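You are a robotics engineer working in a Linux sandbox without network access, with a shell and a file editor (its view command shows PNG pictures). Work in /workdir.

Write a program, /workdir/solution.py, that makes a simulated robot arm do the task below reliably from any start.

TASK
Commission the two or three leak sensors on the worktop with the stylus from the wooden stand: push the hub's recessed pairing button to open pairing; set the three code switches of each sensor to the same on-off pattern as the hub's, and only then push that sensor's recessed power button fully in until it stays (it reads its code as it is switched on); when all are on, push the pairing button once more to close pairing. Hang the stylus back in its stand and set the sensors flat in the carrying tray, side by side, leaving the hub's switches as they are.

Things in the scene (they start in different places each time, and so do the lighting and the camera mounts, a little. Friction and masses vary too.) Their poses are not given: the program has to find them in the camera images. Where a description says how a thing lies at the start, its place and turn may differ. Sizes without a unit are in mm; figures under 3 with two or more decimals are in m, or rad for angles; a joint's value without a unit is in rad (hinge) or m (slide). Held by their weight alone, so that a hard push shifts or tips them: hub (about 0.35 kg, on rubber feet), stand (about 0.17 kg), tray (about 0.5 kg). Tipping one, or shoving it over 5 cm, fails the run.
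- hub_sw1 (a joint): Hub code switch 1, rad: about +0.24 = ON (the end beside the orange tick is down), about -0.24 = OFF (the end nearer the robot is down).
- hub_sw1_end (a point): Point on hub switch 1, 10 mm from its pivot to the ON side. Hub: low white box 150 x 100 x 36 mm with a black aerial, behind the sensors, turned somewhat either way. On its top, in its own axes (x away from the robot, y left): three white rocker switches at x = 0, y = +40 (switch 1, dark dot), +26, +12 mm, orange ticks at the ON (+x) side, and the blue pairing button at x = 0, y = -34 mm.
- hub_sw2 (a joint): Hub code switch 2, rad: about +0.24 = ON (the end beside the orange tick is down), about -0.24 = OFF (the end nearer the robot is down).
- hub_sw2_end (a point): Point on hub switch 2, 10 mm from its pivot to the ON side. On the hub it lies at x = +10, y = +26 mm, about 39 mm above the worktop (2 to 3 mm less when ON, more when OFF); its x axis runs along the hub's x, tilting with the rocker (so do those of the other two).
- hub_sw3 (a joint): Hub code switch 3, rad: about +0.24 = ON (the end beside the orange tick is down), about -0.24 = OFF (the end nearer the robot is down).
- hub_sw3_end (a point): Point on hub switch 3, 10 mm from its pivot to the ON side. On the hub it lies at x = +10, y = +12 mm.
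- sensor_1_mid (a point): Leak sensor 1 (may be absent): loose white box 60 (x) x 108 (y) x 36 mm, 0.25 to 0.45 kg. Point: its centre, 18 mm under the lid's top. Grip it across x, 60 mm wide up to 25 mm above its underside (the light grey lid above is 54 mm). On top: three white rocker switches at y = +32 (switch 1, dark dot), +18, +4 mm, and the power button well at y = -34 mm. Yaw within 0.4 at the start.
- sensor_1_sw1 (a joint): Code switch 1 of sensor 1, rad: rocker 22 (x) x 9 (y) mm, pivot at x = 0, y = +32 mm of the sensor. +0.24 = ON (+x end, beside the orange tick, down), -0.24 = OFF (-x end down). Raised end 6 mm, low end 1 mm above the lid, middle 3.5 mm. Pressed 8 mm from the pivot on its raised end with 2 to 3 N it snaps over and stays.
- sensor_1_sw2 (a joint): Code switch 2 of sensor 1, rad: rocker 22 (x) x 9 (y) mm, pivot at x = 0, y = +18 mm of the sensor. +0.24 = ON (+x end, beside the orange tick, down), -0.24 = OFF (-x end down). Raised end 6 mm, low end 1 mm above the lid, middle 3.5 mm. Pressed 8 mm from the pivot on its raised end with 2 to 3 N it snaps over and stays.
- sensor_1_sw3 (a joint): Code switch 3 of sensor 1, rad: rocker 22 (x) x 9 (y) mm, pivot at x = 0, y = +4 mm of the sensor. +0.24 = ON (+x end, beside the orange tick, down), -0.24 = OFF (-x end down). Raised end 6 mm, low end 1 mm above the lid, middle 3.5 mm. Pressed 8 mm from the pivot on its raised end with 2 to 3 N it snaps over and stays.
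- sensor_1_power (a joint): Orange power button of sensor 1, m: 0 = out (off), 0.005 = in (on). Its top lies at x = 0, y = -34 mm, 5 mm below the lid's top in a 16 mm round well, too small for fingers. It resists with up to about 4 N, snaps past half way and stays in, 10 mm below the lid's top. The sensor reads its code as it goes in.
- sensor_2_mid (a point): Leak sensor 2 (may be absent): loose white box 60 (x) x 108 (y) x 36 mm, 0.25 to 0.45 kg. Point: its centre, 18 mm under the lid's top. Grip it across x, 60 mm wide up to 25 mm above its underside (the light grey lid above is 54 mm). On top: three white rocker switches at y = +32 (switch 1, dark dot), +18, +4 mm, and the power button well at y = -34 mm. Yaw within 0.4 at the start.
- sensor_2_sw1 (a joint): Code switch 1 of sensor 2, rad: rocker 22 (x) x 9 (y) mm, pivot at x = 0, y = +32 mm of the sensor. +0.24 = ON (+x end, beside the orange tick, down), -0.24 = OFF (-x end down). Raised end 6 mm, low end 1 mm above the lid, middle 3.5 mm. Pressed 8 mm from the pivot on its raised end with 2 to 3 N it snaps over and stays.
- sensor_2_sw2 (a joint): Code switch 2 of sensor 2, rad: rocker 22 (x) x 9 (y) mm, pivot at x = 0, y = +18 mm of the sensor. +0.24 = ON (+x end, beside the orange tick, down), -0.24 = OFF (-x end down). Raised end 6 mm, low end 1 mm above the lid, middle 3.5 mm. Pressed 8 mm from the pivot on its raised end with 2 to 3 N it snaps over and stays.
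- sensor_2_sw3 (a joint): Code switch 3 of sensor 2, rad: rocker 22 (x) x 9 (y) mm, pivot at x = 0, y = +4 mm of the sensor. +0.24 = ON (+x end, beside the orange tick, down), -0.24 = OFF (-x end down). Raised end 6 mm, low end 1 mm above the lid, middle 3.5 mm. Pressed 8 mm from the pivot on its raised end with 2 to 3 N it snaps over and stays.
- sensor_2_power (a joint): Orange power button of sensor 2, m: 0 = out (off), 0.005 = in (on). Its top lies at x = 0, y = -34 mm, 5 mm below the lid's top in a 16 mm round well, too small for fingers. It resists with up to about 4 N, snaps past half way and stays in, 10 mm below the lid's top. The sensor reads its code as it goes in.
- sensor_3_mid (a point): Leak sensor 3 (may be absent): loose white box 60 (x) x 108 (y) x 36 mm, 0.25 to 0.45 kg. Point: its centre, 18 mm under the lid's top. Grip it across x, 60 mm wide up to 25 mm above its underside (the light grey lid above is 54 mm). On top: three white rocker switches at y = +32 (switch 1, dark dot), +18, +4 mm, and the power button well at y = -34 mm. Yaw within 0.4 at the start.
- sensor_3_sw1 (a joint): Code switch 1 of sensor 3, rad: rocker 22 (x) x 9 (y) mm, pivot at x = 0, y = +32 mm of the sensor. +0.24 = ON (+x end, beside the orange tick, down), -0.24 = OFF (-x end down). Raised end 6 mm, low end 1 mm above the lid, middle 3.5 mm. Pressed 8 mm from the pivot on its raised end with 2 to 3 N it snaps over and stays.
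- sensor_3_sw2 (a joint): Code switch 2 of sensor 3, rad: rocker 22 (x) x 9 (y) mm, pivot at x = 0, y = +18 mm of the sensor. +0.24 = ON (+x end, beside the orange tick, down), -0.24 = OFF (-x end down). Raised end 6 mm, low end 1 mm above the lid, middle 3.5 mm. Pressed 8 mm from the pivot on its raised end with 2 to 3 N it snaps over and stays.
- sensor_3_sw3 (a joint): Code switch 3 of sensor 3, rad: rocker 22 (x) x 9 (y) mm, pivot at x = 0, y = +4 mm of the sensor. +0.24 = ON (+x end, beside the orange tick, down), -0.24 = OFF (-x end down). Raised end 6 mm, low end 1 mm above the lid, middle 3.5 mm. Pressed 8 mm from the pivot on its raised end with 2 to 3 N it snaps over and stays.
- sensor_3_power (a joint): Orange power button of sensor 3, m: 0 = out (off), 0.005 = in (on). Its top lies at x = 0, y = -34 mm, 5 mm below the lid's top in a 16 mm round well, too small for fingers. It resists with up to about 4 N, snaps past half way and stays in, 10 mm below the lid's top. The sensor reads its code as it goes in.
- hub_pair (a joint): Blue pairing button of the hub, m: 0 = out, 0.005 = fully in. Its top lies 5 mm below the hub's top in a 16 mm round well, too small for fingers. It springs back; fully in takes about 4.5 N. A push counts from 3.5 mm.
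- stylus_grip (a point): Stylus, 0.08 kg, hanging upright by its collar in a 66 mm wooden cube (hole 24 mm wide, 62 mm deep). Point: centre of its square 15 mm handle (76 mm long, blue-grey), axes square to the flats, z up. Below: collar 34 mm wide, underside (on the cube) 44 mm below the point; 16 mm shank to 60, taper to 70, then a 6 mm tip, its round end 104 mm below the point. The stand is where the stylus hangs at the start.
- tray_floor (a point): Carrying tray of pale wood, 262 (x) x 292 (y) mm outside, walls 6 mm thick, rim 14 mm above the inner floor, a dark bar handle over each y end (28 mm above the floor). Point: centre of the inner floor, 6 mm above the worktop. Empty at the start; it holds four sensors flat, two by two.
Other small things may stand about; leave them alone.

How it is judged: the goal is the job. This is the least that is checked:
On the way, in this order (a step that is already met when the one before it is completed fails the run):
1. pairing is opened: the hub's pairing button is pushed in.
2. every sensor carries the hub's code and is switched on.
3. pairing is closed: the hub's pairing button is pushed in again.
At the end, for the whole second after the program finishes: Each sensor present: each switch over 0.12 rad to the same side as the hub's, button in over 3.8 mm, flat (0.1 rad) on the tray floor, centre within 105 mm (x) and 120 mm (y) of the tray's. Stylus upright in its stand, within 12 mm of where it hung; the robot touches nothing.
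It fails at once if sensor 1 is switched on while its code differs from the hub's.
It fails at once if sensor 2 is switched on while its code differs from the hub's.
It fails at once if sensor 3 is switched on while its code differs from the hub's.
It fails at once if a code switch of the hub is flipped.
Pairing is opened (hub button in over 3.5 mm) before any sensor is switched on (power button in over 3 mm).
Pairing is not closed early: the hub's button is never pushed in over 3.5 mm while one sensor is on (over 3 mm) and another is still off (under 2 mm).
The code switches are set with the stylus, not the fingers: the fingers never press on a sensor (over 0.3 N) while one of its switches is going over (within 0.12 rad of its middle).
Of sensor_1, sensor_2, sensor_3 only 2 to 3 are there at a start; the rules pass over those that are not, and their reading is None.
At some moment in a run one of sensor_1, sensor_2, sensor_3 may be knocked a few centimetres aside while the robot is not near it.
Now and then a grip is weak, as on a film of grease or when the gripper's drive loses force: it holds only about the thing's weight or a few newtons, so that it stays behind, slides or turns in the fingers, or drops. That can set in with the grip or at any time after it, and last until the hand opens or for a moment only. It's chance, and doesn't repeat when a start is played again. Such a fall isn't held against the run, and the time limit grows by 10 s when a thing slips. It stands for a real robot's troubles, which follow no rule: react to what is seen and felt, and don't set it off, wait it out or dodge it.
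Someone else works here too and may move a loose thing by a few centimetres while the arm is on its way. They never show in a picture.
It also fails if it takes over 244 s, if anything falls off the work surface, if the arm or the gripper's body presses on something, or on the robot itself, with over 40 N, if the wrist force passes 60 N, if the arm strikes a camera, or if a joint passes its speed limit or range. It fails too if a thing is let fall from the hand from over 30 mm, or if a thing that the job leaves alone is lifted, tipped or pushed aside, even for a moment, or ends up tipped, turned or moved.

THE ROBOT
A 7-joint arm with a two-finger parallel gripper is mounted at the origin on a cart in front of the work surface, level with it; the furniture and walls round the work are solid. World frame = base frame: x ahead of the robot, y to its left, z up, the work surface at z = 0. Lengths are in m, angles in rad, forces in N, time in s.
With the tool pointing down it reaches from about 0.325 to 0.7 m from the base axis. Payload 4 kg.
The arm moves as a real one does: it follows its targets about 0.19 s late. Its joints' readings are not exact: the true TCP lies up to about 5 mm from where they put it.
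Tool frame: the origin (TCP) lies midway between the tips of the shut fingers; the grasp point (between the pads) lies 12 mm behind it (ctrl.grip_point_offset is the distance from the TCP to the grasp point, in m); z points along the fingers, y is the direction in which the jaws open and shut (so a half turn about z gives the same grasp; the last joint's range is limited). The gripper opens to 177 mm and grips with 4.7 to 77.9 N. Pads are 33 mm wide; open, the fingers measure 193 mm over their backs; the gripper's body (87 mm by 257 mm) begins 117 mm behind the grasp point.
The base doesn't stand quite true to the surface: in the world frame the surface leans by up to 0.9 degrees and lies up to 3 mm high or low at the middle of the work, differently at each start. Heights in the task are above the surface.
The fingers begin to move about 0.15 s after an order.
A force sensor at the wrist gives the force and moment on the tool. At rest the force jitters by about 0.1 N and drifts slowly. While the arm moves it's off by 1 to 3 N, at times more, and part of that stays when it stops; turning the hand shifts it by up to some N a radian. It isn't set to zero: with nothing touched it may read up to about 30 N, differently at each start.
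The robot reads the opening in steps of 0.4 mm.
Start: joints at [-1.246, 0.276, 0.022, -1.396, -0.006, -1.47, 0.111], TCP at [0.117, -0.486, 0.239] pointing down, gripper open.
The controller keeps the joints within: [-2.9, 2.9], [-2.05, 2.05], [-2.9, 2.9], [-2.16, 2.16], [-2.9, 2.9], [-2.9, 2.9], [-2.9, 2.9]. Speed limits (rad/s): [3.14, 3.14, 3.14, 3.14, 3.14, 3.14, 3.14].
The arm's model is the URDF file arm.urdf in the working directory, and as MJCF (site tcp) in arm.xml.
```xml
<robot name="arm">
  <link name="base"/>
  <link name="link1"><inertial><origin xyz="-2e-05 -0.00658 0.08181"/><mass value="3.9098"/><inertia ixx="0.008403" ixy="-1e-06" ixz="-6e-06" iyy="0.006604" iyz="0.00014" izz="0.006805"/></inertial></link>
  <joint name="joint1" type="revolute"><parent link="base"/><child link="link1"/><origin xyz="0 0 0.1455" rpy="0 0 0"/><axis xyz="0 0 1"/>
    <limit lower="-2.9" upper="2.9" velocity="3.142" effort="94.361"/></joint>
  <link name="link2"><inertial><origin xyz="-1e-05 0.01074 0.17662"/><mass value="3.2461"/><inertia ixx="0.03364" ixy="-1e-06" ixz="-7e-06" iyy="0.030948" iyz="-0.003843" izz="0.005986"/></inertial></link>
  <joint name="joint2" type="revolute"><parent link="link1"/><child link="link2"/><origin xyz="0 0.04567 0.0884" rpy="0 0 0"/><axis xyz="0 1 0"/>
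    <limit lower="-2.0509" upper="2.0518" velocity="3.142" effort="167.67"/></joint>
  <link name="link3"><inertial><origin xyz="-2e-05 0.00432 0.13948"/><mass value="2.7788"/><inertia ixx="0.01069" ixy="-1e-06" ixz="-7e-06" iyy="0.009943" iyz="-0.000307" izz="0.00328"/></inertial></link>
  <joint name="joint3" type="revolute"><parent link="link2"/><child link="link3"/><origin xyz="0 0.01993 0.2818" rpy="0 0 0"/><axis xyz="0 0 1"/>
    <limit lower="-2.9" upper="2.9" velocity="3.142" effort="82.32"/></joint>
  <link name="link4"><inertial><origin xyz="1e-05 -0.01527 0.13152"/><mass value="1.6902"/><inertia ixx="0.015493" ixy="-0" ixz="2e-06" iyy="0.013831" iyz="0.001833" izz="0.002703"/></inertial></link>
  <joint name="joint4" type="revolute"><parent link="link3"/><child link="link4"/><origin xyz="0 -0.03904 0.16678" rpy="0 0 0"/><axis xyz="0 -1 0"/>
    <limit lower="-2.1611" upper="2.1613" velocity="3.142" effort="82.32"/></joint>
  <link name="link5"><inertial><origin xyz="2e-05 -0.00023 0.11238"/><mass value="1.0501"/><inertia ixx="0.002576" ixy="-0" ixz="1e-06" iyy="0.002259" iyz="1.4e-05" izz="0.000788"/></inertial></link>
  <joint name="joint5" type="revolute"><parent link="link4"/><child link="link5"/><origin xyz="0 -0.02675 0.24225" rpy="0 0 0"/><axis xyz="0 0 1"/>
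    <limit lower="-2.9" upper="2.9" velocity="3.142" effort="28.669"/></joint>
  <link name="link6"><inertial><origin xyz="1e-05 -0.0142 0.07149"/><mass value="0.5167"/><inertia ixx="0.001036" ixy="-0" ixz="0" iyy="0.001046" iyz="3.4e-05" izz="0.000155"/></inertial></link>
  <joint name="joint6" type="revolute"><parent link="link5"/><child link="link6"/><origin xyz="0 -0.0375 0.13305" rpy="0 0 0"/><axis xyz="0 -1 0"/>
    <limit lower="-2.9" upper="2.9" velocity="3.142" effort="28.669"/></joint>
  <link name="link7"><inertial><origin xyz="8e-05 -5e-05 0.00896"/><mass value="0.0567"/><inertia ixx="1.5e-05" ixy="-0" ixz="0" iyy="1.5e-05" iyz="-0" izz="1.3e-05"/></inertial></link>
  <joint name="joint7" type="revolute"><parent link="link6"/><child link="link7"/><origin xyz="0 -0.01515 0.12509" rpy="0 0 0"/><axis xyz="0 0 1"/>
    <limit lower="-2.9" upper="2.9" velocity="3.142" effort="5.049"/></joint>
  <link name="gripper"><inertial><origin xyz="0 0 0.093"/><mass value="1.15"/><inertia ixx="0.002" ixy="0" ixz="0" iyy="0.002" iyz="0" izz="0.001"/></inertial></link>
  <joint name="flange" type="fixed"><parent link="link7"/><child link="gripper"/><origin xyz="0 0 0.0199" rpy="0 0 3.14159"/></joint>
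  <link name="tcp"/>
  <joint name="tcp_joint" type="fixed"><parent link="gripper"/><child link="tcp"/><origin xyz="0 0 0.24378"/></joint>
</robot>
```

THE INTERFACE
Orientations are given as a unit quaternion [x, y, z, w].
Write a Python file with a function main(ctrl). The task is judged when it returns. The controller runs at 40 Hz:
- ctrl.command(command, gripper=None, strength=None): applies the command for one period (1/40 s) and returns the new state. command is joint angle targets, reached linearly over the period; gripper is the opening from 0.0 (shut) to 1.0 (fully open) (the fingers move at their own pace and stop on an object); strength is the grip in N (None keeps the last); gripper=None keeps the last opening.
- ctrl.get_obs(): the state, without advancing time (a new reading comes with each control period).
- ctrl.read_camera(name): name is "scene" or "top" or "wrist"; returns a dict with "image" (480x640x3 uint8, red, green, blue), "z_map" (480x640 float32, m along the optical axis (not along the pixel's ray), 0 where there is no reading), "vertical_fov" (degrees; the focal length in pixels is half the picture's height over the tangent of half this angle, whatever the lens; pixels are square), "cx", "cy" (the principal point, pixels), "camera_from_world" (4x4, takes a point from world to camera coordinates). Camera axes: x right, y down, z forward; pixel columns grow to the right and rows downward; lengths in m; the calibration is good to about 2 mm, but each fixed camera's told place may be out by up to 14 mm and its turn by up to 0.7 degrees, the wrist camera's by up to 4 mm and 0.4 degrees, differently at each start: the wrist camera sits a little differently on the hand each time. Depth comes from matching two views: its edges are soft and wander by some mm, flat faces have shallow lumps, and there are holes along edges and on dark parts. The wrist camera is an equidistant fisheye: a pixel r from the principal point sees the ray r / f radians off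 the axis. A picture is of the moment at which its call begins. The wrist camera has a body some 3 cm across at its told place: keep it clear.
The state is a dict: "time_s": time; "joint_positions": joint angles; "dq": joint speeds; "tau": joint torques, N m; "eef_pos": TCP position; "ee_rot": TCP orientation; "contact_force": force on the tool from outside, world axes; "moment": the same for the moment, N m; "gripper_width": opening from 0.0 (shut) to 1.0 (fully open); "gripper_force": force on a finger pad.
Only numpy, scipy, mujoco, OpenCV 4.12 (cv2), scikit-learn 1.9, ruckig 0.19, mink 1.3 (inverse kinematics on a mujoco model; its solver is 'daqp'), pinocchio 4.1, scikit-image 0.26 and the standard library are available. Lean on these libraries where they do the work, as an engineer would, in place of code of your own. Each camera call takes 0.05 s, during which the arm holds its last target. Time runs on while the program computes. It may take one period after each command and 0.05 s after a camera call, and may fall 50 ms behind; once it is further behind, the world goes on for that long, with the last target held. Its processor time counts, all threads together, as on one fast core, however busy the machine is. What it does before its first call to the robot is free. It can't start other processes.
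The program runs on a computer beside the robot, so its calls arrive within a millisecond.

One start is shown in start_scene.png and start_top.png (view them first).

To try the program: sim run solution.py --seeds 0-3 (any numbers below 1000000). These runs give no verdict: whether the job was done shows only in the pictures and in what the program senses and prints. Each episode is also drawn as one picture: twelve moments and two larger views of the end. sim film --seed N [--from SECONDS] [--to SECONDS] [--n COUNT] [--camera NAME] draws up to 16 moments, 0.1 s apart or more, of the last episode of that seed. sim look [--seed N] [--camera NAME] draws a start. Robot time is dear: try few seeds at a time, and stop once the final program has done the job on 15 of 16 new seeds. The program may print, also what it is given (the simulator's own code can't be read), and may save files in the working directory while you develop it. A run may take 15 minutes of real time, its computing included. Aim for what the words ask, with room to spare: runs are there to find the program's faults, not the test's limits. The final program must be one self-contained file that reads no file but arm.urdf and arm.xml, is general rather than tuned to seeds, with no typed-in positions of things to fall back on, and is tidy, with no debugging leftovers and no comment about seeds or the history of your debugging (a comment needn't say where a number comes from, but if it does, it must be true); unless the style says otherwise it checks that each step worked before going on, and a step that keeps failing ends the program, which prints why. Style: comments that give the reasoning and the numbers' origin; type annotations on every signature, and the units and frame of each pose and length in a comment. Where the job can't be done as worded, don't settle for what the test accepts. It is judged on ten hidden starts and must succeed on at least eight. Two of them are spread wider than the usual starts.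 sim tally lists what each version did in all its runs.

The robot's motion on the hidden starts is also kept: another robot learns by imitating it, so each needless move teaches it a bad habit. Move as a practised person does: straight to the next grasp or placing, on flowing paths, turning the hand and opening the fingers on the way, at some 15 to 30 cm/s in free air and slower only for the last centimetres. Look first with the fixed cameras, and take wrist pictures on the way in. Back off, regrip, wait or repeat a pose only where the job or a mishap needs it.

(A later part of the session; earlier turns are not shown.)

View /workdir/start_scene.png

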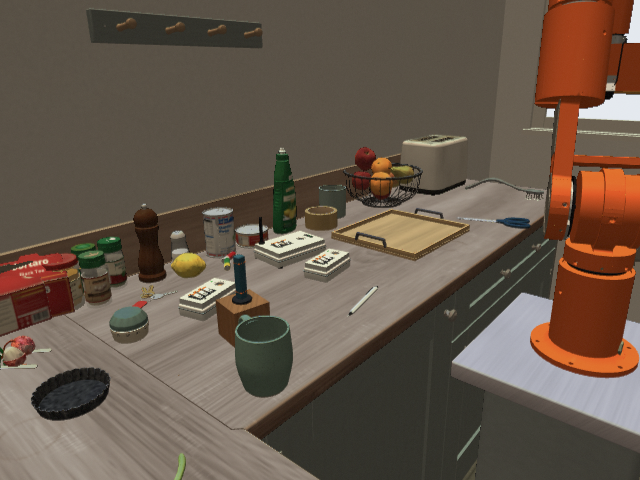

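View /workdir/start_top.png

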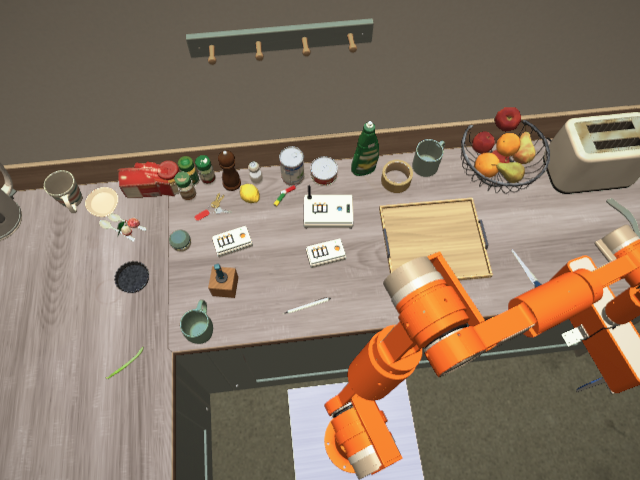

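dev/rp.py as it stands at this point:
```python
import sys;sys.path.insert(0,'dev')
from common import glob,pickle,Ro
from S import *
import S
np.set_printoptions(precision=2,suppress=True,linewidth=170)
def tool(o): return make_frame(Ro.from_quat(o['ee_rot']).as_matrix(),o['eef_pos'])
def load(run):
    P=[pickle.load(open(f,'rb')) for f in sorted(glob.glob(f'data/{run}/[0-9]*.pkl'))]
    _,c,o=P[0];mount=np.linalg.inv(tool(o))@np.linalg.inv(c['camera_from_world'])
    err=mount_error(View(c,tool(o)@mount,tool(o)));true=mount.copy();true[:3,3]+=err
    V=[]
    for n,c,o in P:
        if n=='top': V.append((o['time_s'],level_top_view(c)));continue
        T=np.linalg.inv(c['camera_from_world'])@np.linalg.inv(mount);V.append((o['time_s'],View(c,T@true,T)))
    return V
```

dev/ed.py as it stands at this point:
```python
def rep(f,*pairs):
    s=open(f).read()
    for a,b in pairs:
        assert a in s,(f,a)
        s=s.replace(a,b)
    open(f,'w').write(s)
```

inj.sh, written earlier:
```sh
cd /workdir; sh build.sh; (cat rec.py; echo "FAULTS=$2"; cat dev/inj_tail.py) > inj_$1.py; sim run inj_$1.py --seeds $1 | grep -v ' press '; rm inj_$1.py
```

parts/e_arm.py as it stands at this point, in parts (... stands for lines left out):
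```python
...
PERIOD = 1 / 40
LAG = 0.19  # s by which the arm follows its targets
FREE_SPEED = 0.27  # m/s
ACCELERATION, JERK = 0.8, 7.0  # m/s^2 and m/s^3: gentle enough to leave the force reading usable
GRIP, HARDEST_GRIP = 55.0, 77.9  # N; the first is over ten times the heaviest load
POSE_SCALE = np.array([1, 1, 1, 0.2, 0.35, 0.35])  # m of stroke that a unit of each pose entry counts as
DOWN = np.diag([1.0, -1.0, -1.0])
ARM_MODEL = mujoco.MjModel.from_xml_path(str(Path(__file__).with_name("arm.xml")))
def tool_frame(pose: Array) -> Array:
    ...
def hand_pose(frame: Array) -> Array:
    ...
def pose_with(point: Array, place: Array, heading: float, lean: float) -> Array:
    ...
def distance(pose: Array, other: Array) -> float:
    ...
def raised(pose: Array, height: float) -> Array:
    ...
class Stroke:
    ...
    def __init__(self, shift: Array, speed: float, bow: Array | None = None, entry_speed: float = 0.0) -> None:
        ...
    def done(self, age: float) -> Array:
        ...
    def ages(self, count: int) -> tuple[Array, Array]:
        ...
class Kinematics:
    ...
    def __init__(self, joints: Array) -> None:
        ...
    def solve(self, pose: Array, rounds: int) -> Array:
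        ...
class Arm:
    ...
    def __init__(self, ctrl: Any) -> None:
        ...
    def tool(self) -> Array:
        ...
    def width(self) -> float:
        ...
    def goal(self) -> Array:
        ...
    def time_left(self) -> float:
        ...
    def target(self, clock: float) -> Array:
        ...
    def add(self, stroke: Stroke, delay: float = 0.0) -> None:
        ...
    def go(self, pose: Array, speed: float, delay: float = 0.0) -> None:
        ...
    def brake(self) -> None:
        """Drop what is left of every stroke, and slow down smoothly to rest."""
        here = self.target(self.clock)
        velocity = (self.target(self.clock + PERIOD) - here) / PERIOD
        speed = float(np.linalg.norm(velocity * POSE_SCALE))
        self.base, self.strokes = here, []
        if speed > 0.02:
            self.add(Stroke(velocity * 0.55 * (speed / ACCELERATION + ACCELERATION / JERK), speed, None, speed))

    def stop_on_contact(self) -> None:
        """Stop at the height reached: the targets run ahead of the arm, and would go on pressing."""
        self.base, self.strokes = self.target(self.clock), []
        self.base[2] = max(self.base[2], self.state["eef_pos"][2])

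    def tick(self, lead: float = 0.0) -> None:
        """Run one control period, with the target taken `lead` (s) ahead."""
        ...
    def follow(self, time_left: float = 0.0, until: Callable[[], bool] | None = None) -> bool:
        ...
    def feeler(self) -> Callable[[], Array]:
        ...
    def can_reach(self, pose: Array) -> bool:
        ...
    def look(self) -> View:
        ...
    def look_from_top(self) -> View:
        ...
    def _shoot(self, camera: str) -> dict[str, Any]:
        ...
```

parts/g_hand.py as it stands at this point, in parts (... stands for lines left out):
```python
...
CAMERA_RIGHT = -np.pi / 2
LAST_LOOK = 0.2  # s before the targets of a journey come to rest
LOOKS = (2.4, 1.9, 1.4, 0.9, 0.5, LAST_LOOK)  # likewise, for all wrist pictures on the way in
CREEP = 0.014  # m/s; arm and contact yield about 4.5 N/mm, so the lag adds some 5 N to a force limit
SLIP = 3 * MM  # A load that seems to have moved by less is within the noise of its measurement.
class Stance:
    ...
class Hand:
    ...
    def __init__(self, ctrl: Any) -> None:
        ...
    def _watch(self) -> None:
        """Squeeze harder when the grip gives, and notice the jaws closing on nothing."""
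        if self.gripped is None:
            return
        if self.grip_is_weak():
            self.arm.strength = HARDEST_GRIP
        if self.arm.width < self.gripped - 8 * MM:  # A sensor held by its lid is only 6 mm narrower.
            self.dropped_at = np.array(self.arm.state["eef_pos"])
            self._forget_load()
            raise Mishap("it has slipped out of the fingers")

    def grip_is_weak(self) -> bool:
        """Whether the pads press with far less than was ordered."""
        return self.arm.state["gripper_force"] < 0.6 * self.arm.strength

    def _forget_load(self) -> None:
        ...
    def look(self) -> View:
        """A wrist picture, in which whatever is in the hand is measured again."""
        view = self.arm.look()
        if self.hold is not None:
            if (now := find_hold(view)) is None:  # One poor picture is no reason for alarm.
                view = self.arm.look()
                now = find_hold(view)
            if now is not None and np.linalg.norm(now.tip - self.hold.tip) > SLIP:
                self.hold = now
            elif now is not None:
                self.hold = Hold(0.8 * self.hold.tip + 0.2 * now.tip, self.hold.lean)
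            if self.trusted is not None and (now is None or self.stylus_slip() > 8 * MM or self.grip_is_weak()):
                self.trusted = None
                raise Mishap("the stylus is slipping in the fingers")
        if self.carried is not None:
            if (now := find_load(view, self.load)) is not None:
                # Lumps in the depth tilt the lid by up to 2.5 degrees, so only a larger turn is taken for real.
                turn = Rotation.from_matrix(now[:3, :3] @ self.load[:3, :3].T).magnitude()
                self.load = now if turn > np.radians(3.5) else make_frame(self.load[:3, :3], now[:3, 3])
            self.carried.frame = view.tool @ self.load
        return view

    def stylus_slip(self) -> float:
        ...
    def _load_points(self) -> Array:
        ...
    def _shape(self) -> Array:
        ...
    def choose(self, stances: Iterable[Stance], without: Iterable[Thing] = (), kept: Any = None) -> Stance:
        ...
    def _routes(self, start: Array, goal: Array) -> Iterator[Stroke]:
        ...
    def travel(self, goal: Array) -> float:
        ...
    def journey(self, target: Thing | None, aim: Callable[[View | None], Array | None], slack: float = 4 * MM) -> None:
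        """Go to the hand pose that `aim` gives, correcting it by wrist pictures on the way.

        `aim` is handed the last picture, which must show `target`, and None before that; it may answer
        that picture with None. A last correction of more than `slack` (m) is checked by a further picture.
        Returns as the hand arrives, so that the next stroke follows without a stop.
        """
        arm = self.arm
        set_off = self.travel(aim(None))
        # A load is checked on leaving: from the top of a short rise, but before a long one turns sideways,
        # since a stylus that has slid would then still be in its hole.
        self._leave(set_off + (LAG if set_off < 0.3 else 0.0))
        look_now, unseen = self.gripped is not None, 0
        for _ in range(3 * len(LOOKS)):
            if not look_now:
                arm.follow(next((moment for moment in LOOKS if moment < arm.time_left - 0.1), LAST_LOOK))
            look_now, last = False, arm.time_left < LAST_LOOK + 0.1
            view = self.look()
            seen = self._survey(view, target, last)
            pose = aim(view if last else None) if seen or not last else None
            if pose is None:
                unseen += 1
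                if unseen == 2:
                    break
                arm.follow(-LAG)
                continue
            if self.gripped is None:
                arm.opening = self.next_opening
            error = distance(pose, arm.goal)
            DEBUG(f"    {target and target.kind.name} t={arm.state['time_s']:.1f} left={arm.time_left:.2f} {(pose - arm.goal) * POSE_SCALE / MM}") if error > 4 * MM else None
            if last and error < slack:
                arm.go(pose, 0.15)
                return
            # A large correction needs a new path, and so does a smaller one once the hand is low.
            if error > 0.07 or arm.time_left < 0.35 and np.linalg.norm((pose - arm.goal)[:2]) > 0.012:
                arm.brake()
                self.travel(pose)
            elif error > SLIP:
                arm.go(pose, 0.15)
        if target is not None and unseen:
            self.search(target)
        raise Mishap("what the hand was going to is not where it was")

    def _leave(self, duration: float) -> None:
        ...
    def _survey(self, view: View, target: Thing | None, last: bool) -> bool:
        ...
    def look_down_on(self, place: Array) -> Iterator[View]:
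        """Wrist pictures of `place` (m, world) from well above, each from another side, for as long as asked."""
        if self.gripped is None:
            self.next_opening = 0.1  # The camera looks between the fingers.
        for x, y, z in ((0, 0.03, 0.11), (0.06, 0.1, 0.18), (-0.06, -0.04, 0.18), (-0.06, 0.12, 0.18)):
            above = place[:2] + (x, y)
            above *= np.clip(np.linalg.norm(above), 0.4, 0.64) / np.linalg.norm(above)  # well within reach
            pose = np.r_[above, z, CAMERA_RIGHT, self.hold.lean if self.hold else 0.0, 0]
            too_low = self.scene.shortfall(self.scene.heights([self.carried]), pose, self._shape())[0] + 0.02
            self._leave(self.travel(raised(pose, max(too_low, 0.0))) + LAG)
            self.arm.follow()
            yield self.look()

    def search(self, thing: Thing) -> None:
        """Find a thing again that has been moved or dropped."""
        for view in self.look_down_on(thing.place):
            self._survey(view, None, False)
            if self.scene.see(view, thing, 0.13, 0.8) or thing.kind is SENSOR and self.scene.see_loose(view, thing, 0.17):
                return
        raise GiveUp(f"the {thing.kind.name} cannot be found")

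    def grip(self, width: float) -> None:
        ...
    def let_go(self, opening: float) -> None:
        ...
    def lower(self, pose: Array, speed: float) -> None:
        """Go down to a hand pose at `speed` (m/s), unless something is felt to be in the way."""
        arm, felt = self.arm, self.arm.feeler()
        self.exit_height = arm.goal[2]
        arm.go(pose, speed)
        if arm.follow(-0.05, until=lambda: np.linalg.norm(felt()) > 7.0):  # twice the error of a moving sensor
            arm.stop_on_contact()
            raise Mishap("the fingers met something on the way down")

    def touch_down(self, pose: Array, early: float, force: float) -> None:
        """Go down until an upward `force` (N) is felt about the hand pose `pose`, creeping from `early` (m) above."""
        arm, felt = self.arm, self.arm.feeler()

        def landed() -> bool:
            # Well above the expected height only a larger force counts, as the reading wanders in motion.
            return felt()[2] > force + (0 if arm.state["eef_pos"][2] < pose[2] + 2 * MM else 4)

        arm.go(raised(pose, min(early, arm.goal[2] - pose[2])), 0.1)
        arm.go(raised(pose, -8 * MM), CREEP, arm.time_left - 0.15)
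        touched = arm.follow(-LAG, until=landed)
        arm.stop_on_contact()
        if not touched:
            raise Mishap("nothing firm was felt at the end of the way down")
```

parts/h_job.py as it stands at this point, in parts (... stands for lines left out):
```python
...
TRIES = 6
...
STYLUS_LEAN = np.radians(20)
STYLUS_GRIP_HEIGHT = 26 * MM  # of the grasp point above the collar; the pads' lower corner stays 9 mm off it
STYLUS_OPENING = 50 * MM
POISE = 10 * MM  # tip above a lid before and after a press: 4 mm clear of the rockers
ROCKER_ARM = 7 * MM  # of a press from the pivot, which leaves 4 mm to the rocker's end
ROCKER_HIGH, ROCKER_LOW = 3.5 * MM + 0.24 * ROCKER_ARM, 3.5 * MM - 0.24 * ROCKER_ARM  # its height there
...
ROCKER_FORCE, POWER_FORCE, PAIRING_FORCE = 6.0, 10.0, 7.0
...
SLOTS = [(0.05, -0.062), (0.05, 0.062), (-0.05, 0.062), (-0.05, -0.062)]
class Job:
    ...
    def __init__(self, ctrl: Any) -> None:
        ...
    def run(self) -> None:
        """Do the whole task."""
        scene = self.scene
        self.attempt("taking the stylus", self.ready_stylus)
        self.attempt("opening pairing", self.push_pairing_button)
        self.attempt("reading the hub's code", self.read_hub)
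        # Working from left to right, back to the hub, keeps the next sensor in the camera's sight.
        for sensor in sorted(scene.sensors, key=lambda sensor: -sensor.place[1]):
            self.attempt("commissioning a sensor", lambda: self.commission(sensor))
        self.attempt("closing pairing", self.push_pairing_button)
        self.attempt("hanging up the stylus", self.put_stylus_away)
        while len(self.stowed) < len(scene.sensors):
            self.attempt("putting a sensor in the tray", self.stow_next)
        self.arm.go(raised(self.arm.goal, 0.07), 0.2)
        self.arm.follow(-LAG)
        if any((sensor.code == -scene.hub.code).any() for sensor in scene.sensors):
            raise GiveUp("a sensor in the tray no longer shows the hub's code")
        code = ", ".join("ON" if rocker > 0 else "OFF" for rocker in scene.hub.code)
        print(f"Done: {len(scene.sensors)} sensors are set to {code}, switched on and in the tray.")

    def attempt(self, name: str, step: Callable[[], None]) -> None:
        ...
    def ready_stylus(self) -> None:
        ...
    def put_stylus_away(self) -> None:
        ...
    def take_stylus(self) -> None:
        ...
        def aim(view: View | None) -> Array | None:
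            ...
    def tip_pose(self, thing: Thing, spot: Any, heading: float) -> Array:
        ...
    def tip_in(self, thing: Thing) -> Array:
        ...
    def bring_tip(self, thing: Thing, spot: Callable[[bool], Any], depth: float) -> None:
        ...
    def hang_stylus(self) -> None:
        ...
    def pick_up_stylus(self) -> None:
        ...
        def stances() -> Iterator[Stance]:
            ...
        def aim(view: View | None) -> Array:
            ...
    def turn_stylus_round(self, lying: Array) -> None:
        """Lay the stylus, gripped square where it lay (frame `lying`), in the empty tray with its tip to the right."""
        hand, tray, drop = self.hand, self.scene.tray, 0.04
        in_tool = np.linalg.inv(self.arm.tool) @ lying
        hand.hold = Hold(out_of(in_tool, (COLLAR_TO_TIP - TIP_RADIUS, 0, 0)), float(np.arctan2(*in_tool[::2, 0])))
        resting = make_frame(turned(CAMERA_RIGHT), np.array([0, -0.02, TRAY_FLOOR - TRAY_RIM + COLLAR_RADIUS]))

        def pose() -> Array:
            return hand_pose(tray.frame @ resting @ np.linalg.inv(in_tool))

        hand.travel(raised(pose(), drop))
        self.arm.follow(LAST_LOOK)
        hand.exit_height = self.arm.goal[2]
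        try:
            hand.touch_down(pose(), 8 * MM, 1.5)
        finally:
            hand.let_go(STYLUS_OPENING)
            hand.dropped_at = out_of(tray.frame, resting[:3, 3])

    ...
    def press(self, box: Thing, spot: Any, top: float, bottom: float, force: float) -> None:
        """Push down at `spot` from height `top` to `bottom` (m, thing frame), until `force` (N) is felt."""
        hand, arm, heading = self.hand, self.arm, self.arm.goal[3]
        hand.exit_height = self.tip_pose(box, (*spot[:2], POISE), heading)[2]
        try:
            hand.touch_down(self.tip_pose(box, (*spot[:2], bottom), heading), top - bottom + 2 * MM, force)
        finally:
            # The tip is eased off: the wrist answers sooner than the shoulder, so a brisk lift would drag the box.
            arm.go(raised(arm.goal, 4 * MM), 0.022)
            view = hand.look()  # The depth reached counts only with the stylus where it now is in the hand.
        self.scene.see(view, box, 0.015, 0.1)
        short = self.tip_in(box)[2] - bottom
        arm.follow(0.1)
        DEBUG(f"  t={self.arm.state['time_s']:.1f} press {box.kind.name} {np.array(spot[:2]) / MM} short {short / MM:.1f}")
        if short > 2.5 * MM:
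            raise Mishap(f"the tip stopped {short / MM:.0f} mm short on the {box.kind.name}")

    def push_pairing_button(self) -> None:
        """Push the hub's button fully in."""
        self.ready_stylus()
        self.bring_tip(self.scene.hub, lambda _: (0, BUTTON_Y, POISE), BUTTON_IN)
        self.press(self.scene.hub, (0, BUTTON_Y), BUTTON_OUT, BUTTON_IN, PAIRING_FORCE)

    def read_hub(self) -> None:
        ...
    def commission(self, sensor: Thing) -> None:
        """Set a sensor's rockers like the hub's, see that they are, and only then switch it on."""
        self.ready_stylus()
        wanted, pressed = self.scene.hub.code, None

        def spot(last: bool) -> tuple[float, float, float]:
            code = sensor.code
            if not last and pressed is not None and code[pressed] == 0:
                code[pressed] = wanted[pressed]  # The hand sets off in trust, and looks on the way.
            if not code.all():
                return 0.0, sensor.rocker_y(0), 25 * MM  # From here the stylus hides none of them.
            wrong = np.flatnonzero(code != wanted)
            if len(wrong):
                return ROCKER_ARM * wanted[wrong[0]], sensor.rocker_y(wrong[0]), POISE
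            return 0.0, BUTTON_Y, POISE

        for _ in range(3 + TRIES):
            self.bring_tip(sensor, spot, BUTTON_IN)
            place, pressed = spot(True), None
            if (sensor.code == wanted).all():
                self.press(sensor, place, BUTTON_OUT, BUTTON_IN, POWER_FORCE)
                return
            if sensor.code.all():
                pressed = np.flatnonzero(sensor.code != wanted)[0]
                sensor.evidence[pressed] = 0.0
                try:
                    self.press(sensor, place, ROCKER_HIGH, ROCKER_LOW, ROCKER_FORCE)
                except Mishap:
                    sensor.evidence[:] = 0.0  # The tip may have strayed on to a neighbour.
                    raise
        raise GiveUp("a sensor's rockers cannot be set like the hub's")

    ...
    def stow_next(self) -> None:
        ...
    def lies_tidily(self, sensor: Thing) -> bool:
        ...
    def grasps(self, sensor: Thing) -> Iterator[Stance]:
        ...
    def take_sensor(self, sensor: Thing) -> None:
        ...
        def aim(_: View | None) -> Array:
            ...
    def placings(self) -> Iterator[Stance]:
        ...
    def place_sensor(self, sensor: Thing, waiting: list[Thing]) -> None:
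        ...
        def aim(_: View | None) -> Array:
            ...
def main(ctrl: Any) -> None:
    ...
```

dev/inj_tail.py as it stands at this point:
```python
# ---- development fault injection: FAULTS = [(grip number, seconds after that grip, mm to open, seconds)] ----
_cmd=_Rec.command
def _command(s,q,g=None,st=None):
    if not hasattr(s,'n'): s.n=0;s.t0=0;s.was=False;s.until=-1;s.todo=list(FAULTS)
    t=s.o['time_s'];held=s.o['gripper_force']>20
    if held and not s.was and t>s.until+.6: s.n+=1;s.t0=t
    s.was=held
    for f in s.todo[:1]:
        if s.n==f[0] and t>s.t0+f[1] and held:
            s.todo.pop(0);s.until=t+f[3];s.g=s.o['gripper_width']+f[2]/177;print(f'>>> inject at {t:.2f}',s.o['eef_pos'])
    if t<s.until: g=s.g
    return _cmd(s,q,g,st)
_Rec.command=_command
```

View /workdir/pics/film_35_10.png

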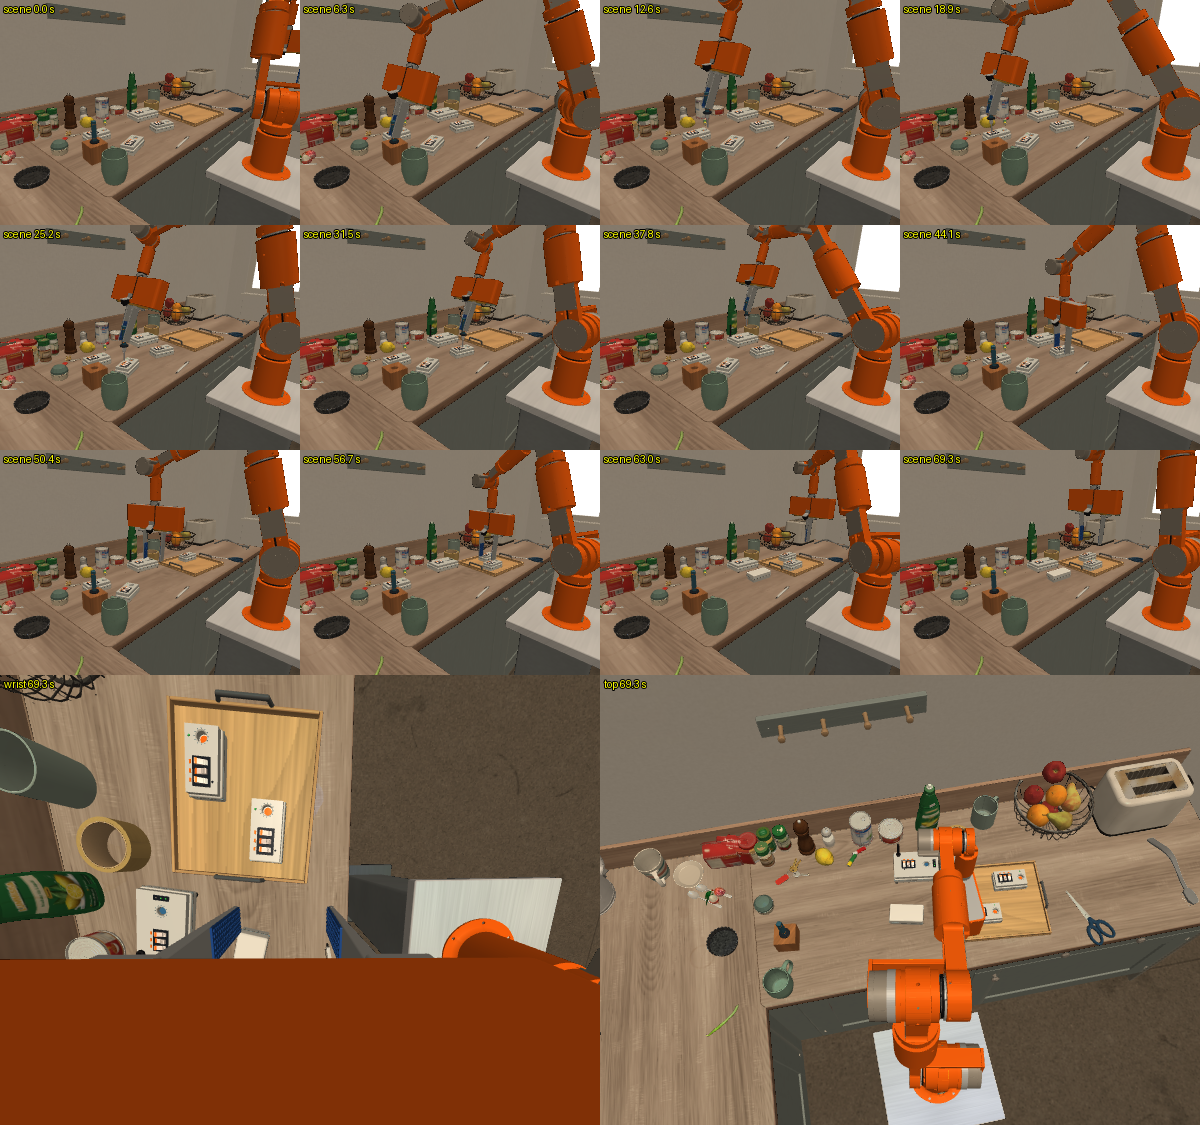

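```bash
cd /workdir && cat > dev/t28.py <<'E'
import sys,glob,pickle;import numpy as np
np.set_printoptions(precision=1,suppress=True,linewidth=170)
for f in sorted(glob.glob('data/r*/log.pkl')):
    log=pickle.load(open(f,'rb'));hit=[]
    for i in range(8,len(log)-1):
        if all(l[1]==0 for l in log[i-8:i+1]) and log[i-1][2]['gripper_force']>40 and log[i][2]['gripper_force']<.8*log[i-1][2]['gripper_force']: hit.append(i)
    for i in hit[:2]:
        print(f)
        for q,g,o in log[i-2:i+10]: print(f"  {o['time_s']:.3f} w={o['gripper_width']*177:.1f} f={o['gripper_force']:.1f}",np.array(o['contact_force']),np.array(o['eef_pos'])*1e3)
E
python dev/t28.py; python dev/t20.py r228367160 | sed -n 8,20p
```

```text
data/r225945591/log.pkl
  43.900 w=59.6 f=54.9 [ 3.   0.  -3.6] [494.8 -62.2  68.1]
  43.925 w=59.6 f=54.9 [ 2.7 -0.4 -3. ] [495.2 -68.8  68.2]
  43.950 w=59.6 f=37.6 [ 2.6 -0.7 -2.6] [495.3 -75.4  68.2]
  43.975 w=59.6 f=29.6 [ 2.7 -0.9 -2.4] [495.5 -82.1  68.2]
  44.000 w=59.6 f=27.2 [ 2.7 -0.7 -2.3] [495.6 -88.7  68.2]
  44.025 w=59.6 f=26.5 [ 3.   0.1 -2.3] [495.7 -95.4  68.2]
  44.050 w=59.6 f=26.2 [ 2.9  0.  -3. ] [ 495.9 -102.    68.3]
  44.075 w=59.6 f=26.1 [ 2.8 -0.1 -2.4] [ 496.1 -108.7   68.3]
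  44.100 w=59.6 f=26.1 [ 2.8  0.1 -2.5] [ 496.3 -115.3   68.3]
  44.125 w=59.6 f=55.2 [ 3.9  0.3 -1.5] [ 496.5 -122.    68.3]
  44.150 w=59.6 f=55.0 [ 3.1  0.3 -2.3] [ 496.6 -128.6   68.2]
  44.175 w=59.6 f=55.0 [ 2.4 -0.1 -3. ] [ 496.7 -135.3   68.2]
data/r227066765/log.pkl
  54.308 w=59.6 f=55.0 [-7.4  0.1 -0.8] [489.6 272.8  11.7]
  54.333 w=59.6 f=55.0 [-7.6 -0.1 -0.5] [489.6 272.8  11.7]
  54.358 w=59.6 f=34.2 [-7.6 -0.  -0.4] [489.6 272.8  11.7]
  54.383 w=59.6 f=29.1 [-7.4 -0.1 -0.5] [489.6 272.8  11.7]
  54.408 w=59.6 f=27.5 [-7.6 -0.2 -0.6] [489.6 272.8  11.7]
  54.433 w=59.6 f=27.0 [-7.5 -0.1 -0.8] [489.6 272.8  11.7]
  54.458 w=59.6 f=26.8 [-7.5  0.  -0.7] [489.6 272.8  11.7]
  54.483 w=59.6 f=26.7 [-7.5  0.  -1. ] [489.6 272.8  11.7]
  54.508 w=59.6 f=26.7 [-7.4  0.2 -0.8] [489.6 272.8  11.7]
  54.533 w=59.6 f=26.7 [-5.7  0.8 -3.9] [489.5 272.8  11.7]
  54.558 w=59.6 f=26.7 [-6.1  0.5 -5.8] [488.9 272.4  12.1]
  54.583 w=59.6 f=26.7 [-7.5 -0.8 -6.4] [487.8 271.7  13.1]
data/r227674413/log.pkl
  69.800 w=59.6 f=55.0 [ 1.8 -7.2 -4.5] [490.2 171.2  41.4]
  69.825 w=59.6 f=55.0 [ 2.1 -7.3 -4.8] [490.3 169.4  44.8]
  69.850 w=59.6 f=43.7 [ 2.1 -6.3 -5. ] [490.2 167.3  48. ]
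  69.875 w=59.6 f=37.8 [ 1.5 -6.3 -4.5] [490.2 164.6  50.9]
  69.900 w=59.6 f=35.9 [ 1.8 -6.8 -4.3] [490.2 161.3  53.7]
  69.925 w=59.6 f=35.3 [ 1.4 -7.5 -4.6] [490.5 157.4  56.2]
  69.950 w=59.6 f=55.0 [ 1.8 -6.8 -7.2] [491.1 153.4  58.4]
  69.975 w=59.6 f=55.0 [ 1.9 -7.  -4.8] [492.1 148.9  60.5]
  70.000 w=59.6 f=55.0 [ 2.9 -6.3 -3.8] [493.1 144.   62.2]
  70.025 w=59.6 f=55.0 [ 3.2 -6.5 -4.8] [493.7 138.6  63.4]
  70.050 w=59.6 f=55.0 [ 2.3 -7.2 -3.8] [493.8 132.7  64.2]
  70.075 w=59.6 f=55.0 [ 1.8 -7.5 -4.8] [493.7 126.5  64.8]
data/r228367160/log.pkl
  48.575 w=59.6 f=55.0 [ 0.  -0.2  1.8] [ 548.1 -259.7   49.8]
  48.600 w=59.6 f=55.0 [ 0.  -0.2  1.6] [ 548.9 -260.7   47.6]
  48.625 w=59.6 f=37.7 [-0.   0.1  1.6] [ 549.6 -261.5   45.7]
  48.650 w=59.6 f=29.7 [-0.3  0.3  2. ] [ 550.2 -262.1   44.1]
  48.675 w=59.6 f=27.4 [0.  0.4 2.5] [ 550.7 -262.6   42.7]
  48.700 w=59.6 f=26.6 [0.3 0.3 3. ] [ 551.3 -263.2   41.4]
  48.725 w=59.3 f=77.9 [-0.5  0.6  1.5] [ 551.6 -263.8   39.9]
  48.750 w=59.3 f=77.9 [-0.4  0.9  1.5] [ 551.9 -264.4   38.5]
  48.775 w=59.3 f=77.9 [-0.2  0.4  2.6] [ 552.3 -265.    37.2]
  48.800 w=59.3 f=77.9 [-0.3  0.3  2.5] [ 552.7 -265.7   35.9]
  48.825 w=59.3 f=77.9 [-0.6  0.1  3.1] [ 553.3 -266.4   34.4]
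  48.850 w=59.3 f=77.9 [-0.1 -0.   2.7] [ 553.9 -267.    32.7]
46.7 W=59.6 F=55 [  1.     0.47 -26.92] [1.07 0.4  0.1 ] -1.0
47.2 W=59.6 F=55 [  1.03   0.36 -26.92] [0.95 0.31 0.1 ] -1.0
47.7 W=59.6 F=55 [  1.02   0.44 -27.02] [1.13 0.26 0.03] -1.0
48.1 W=59.6 F=55 [  1.01   0.41 -26.85] [0.79 0.32 0.03] -1.0
48.4 W=59.6 F=55 [  0.93   0.48 -26.83] [ 0.76  0.34 -0.03] -1.0
49.1 W=59.3 F=78 [  0.93   0.43 -22.14] [ 1.07  0.09 -0.05] -1.0
53.9 W=59.6 F=55 [  1.24   0.37 -26.62] [ 0.79  0.32 -0.02] -1.0
54.2 W=59.6 F=55 [  1.18   0.4  -26.62] [0.75 0.48 0.15] -1.0
54.7 W=59.6 F=55 [  1.15   0.33 -26.59] [0.66 0.47 0.09] -1.0
55.2 W=59.6 F=55 [  1.23   0.38 -26.71] [0.94 0.28 0.16] -1.0
55.7 W=59.6 F=55 [  1.18   0.36 -26.66] [0.77 0.39 0.1 ] -1.0
56.1 W=59.6 F=55 [  1.19   0.35 -26.68] [0.78 0.43 0.17] -1.0
56.4 W=59.6 F=55 [  1.12   0.41 -26.65] [0.87 0.36 0.07] -1.0
```

```bash
cd /workdir && cat > dev/t29.py <<'E'
import sys,glob,pickle;import numpy as np
for f in sorted(glob.glob('data/r*/log.pkl'))[-12:]:
    log=pickle.load(open(f,'rb'))
    v=[(round(log[i][2]['gripper_force']),round(log[i][2]['time_s'],1)) for i in range(22,len(log)-1) if all(l[1]==0 for l in log[i-22:i+1]) and 1<log[i][2]['gripper_force']<52]
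    print(f,v[:14])
E
python dev/t29.py
python - <<'E'
import sys;sys.path.insert(0,'dev')
from rp import *
V=load('r228367160');sc=Scene(V[1][1]);ims=[]
for t,v in V[2:]:
    if v.wrist and sc.see(v,sc.hub) and np.linalg.norm(v.camera[:3,3]-sc.hub.place)<.36:
        c,h=v.flatten(shifted(sc.hub.frame,0,-.055,0),np.array([50,40]),.5*MM);c=np.uint8(np.clip(c,0,255))[...,::-1].copy();cv2.putText(c,f'{t:.1f}',(0,12),0,.45,(0,0,255));ims.append(c)
ims=ims[:20]
cv2.imwrite('m.png',cv2.resize(np.hstack(ims),None,fx=1.2,fy=1.2))
E
```

View /workdir/m.png

```text
data/r226977050/log.pkl []
data/r227037432/log.pkl []
data/r227066765/log.pkl [(27, 54.5), (27, 54.5), (27, 54.5), (27, 54.5), (27, 54.6), (27, 54.6), (27, 54.6), (27, 54.6), (27, 54.7), (27, 54.7), (28, 54.7), (26, 54.7)]
data/r227348602/log.pkl []
data/r227359764/log.pkl []
data/r227364097/log.pkl []
data/r227371343/log.pkl []
data/r227674413/log.pkl [(44, 69.8), (38, 69.9), (36, 69.9), (35, 69.9)]
data/r227855965/log.pkl []
data/r228367160/log.pkl [(38, 48.6), (30, 48.6), (27, 48.7), (27, 48.7)]
data/r228619588/log.pkl []
data/r228819631/log.pkl [(26, 7.7), (26, 7.7), (23, 7.8), (21, 7.8), (18, 7.8), (18, 7.8), (16, 7.9), (11, 7.9), (4, 7.9), (2, 7.9)]
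```

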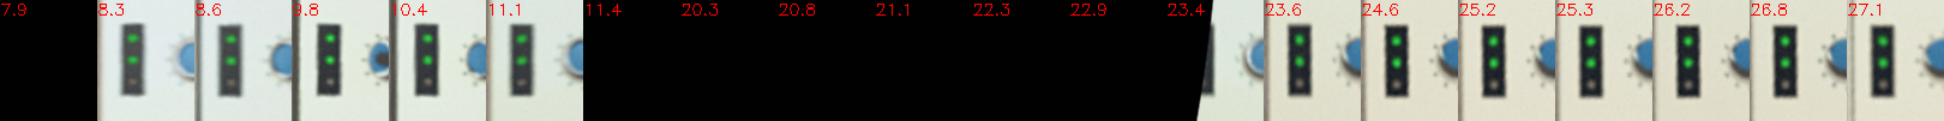

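```bash
cd /workdir && python - <<'E'
import sys;sys.path.insert(0,'dev')
from ed import rep
rep('parts/e_arm.py',
('''        """Drop what is left of every stroke, and slow down smoothly to rest."""
        here = self.target(self.clock)
        velocity = (self.target(self.clock + PERIOD) - here) / PERIOD
        speed = float(np.linalg.norm(velocity * POSE_SCALE))
        self.base, self.strokes = here, []
''','''        """Drop what is left of every stroke: go no further down, and slow down smoothly otherwise."""
        velocity = (self.target(self.clock + PERIOD) - self.target(self.clock)) / PERIOD
        velocity[2] = max(velocity[2], 0.0)
        speed = float(np.linalg.norm(velocity * POSE_SCALE))
        self.halt()
'''),
('''    def stop_on_contact(self) -> None:
        """Stop at the height reached: the targets run ahead of the arm, and would go on pressing."""''',
'''    def halt(self) -> None:
        """Stop at once, no lower than the arm is: the targets run ahead of it, and would go on pressing."""'''))
rep('parts/g_hand.py',
('''            self.dropped_at = np.array(self.arm.state["eef_pos"])
''','''            self.dropped_at = np.array(self.arm.state["eef_pos"])
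            self.arm.opening = self.next_opening = self.gripped + 10 * MM  # Shut, they might land on its rockers.
'''),
('''        """Whether the pads press with far less than was ordered."""
        return self.arm.state["gripper_force"] < 0.6 * self.arm.strength''',
'''        """Whether the pads press with less than was ordered: sound grips read over 95 %, sliding ones 45 to 65 %."""
        return self.arm.state["gripper_force"] < 0.8 * self.arm.strength'''),
('''                self.trusted = None
                raise Mishap("the stylus is slipping in the fingers")
''','''                self.trusted = None
'''),
('''        look_now, unseen = self.gripped is not None, 0
''','''        look_now, unseen, trusted = self.gripped is not None, 0, self.trusted
'''),
('''            view = self.look()
            seen =''','''            view = self.look()
            if self.trusted is not trusted:
                raise Mishap("the stylus is slipping in the fingers")
            seen ='''),
('''            arm.stop_on_contact()
            raise Mishap("the fingers met''','''            arm.halt()
            raise Mishap("the fingers met'''),
('''early: float, force: float) -> None:
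        """Go down until an upward `force` (N) is felt about the hand pose `pose`, creeping from `early` (m) above."""''',
'''early: float, force: float) -> bool:
        """Go down until an upward `force` (N) is felt about the hand pose `pose`, creeping from `early` (m) above.

        Returns whether it was felt; it is not if the load slides in the fingers.
        """'''),
('''        touched = arm.follow(-LAG, until=landed)
        arm.stop_on_contact()
        if not touched:
            raise Mishap("nothing firm was felt at the end of the way down")
''','''        if arm.follow(until=lambda: landed() or self.grip_is_weak()) and not landed():
            arm.halt()  # The load has slid by an unknown length, and may land at any moment.
            arm.go(raised(pose, -8 * MM), CREEP)
        touched = arm.follow(-LAG, until=landed)
        arm.halt()
        return touched
'''),
("for x, y, z in ((0, 0.03, 0.11), (0.06, 0.1, 0.18), (-0.06, -0.04, 0.18), (-0.06, 0.12, 0.18)):",
 "for x, y, z in ((0, 0.03, 0.11), (0.05, 0.12, 0.18), (-0.03, 0.22, 0.18), (-0.06, -0.04, 0.18)):"),
('''        for view in self.look_down_on(thing.place):
            self._survey(view, None, False)
            if self.scene.see(view, thing, 0.13, 0.8) or thing.kind is SENSOR and self.scene.see_loose(view, thing, 0.17):
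                return
        raise GiveUp(f"the {thing.kind.name} cannot be found")''',
'''        scene = self.scene
        for view in self.look_down_on(thing.place):
            self._survey(view, None, False)
            if scene.see(view, thing, 0.13, 0.8) or thing.kind is SENSOR and scene.see_loose(view, thing, 0.22):
                return
        raise GiveUp(f"the {thing.kind.name} is nowhere to be seen the right way up")'''))
rep('parts/h_job.py',
('''        try:
            hand.touch_down(pose(), 8 * MM, 1.5)
        finally:
            hand.let_go(STYLUS_OPENING)
            hand.dropped_at = out_of(tray.frame, resting[:3, 3])
''','''        hand.touch_down(pose(), 8 * MM, 1.5)
        hand.let_go(STYLUS_OPENING)
        hand.dropped_at = out_of(tray.frame, resting[:3, 3])
'''),
('''        try:
            hand.touch_down(self.tip_pose(box, (*spot[:2], bottom), heading), top - bottom + 2 * MM, force)
        finally:
            # The tip is eased off: the wrist answers sooner than the shoulder, so a brisk lift would drag the box.
            arm.go(raised(arm.goal, 4 * MM), 0.022)
            view = hand.look()  # The depth reached counts only with the stylus where it now is in the hand.
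        self.scene.see(view, box, 0.015, 0.1)
''','''        firm = hand.touch_down(self.tip_pose(box, (*spot[:2], bottom), heading), top - bottom + 2 * MM, force)
        # The tip is eased off: the wrist answers sooner than the shoulder, so a brisk lift would drag the box.
        arm.go(raised(arm.goal, 4 * MM), 0.022)
        self.scene.see(hand.look(), box, 0.015, 0.1)  # The picture is taken before the arm begins to rise.
'''),
('''        if short > 2.5 * MM:
''','''        # With the full force felt, the depth need only show that the tip hit the mark; else it is the sole proof.
        if short > (2.5 if firm else 0.5) * MM:
'''),
('''        self.ready_stylus()
        wanted, pressed = self.scene''','''        wanted, pressed = self.scene'''),
('''        for _ in range(3 + TRIES):
''','''        for _ in range(3 + TRIES):
            self.ready_stylus()
'''))
E
grep -n stop_on_contact parts/*; sed -n '/def look(self) -> View:/,/def stylus_slip/p' parts/g_hand.py
```

```text
    def look(self) -> View:
        """A wrist picture, in which whatever is in the hand is measured again."""
        view = self.arm.look()
        if self.hold is not None:
            if (now := find_hold(view)) is None:  # One poor picture is no reason for alarm.
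                view = self.arm.look()
                now = find_hold(view)
            if now is not None and np.linalg.norm(now.tip - self.hold.tip) > SLIP:
                self.hold = now
            elif now is not None:
                self.hold = Hold(0.8 * self.hold.tip + 0.2 * now.tip, self.hold.lean)
            if self.trusted is not None and (now is None or self.stylus_slip() > 8 * MM or self.grip_is_weak()):
                self.trusted = None
        if self.carried is not None:
            if (now := find_load(view, self.load)) is not None:
                # Lumps in the depth tilt the lid by up to 2.5 degrees, so only a larger turn is taken for real.
                turn = Rotation.from_matrix(now[:3, :3] @ self.load[:3, :3].T).magnitude()
                self.load = now if turn > np.radians(3.5) else make_frame(self.load[:3, :3], now[:3, 3])
            self.carried.frame = view.tool @ self.load
        return view

    def stylus_slip(self) -> float:
```

```bash
cd /workdir && python - <<'E'
import sys;sys.path.insert(0,'dev')
from ed import rep
rep('parts/g_hand.py',
('''        arm.go(raised(pose, min(early, arm.goal[2] - pose[2])), 0.1)
        arm.go(raised(pose, -8 * MM), CREEP, arm.time_left - 0.15)
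''','''        def descend(speed: float) -> None:
            arm.go(raised(pose, min(early, arm.goal[2] - pose[2])), speed)
            arm.go(raised(pose, -8 * MM), CREEP, arm.time_left - 0.15)

        descend(0.1)
'''),
('''            arm.go(raised(pose, -8 * MM), CREEP)
        touched''','''            descend(2 * CREEP)
        touched'''))
rep('parts/h_job.py',
('''        if short > (2.5 if firm else 0.5) * MM:
            raise Mishap(f"the tip stopped {short / MM:.0f} mm short on the {box.kind.name}")''',
'''        if not -4 * MM < short < (2.5 if firm else 0.5) * MM:
            raise Mishap(f"a press on the {box.kind.name} ended {short / MM:+.0f} mm from its proper depth")'''))
E
cat > dev/inj_tail.py <<'E'
# ---- development fault injection ----
# FAULTS = [(grip number, seconds after that grip, mm to open, seconds)]; mm = 0 weakens the grip to its least instead
_cmd=_Rec.command
def _command(s,q,g=None,st=None):
    if not hasattr(s,'n'): s.n=0;s.t0=0;s.was=False;s.until=-1;s.todo=list(FAULTS)
    t=s.o['time_s'];held=s.o['gripper_force']>20
    if held and not s.was and t>s.until+.6 and t>s.t0+1: s.n+=1;s.t0=t
    s.was=held
    for f in s.todo[:1]:
        if s.n==f[0] and t>s.t0+f[1] and held:
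            s.todo.pop(0);s.until=t+f[3];s.mm=f[2];s.g=s.o['gripper_width']+f[2]/177;print(f'>>> inject at {t:.2f}',s.o['eef_pos'])
    if t<s.until:
        if s.mm: g=s.g
        elif g==0: st=4.7
        else: s.until=t
    return _cmd(s,q,g,st)
_Rec.command=_command
E
sh inj.sh 11 "[(1,3.0,0,20),(3,2.05,3,.15),(4,1.0,0,20),(5,1.95,3,.17)]"
```

```text
seed 11: ran (73.81 s, 0.53 s of it while the program computed)
  peaks (forces smoothed over 0.04 s; joint_speed as a share of its limit): {'wrist_N': 16.14, 'joint_speed': 0.41}; upsets: ['sensor_3 knocked at 26.1 s']
  printed:
        stand t=4.1 left=0.75 [16.77  6.76 -2.81  0.37  0.    0.  ]
        hub t=8.1 left=0.74 [ 1.4  -5.77 -0.51  0.    0.    0.  ]
    >>> inject at 9.09 [ 0.65 -0.08  0.12]
        stand t=12.7 left=0.37 [-1.72  4.57 -0.3  -0.    0.    0.  ]
        sensor t=47.2 left=0.35 [ 0.3  -3.92  0.12  1.6   0.    0.  ]
    >>> inject at 50.67 [ 0.5  -0.35  0.05]
      t=51.2 placed 0.6
    >>> inject at 56.19 [0.6  0.09 0.08]
        tray t=57.0 left=0.80 [ 0.58  5.06 -0.1   1.21  0.   -0.  ]
      t=59.8 placed 0.6
        sensor t=62.4 left=0.12 [ 0.23  3.41 -0.01 -4.92  0.    0.  ]
        tray t=65.7 left=0.77 [-0.1   4.8  -0.18 -0.78 -0.    0.  ]
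    >>> inject at 65.79 [ 0.39 -0.11  0.07]
    66.3 s, putting a sensor in the tray: it has slipped out of the fingers
        tray t=69.9 left=0.55 [-0.86 -2.31  0.21  3.21  0.    0.  ]
      t=71.2 placed -0.2
    Done: 3 sensors are set to ON, ON, ON, switched on and in the tray.
    saved /workdir/data/r229248084 111 end 72.4167
seed 11 drawn, picture: /workdir/pics/film_36_11.png
1 run
```

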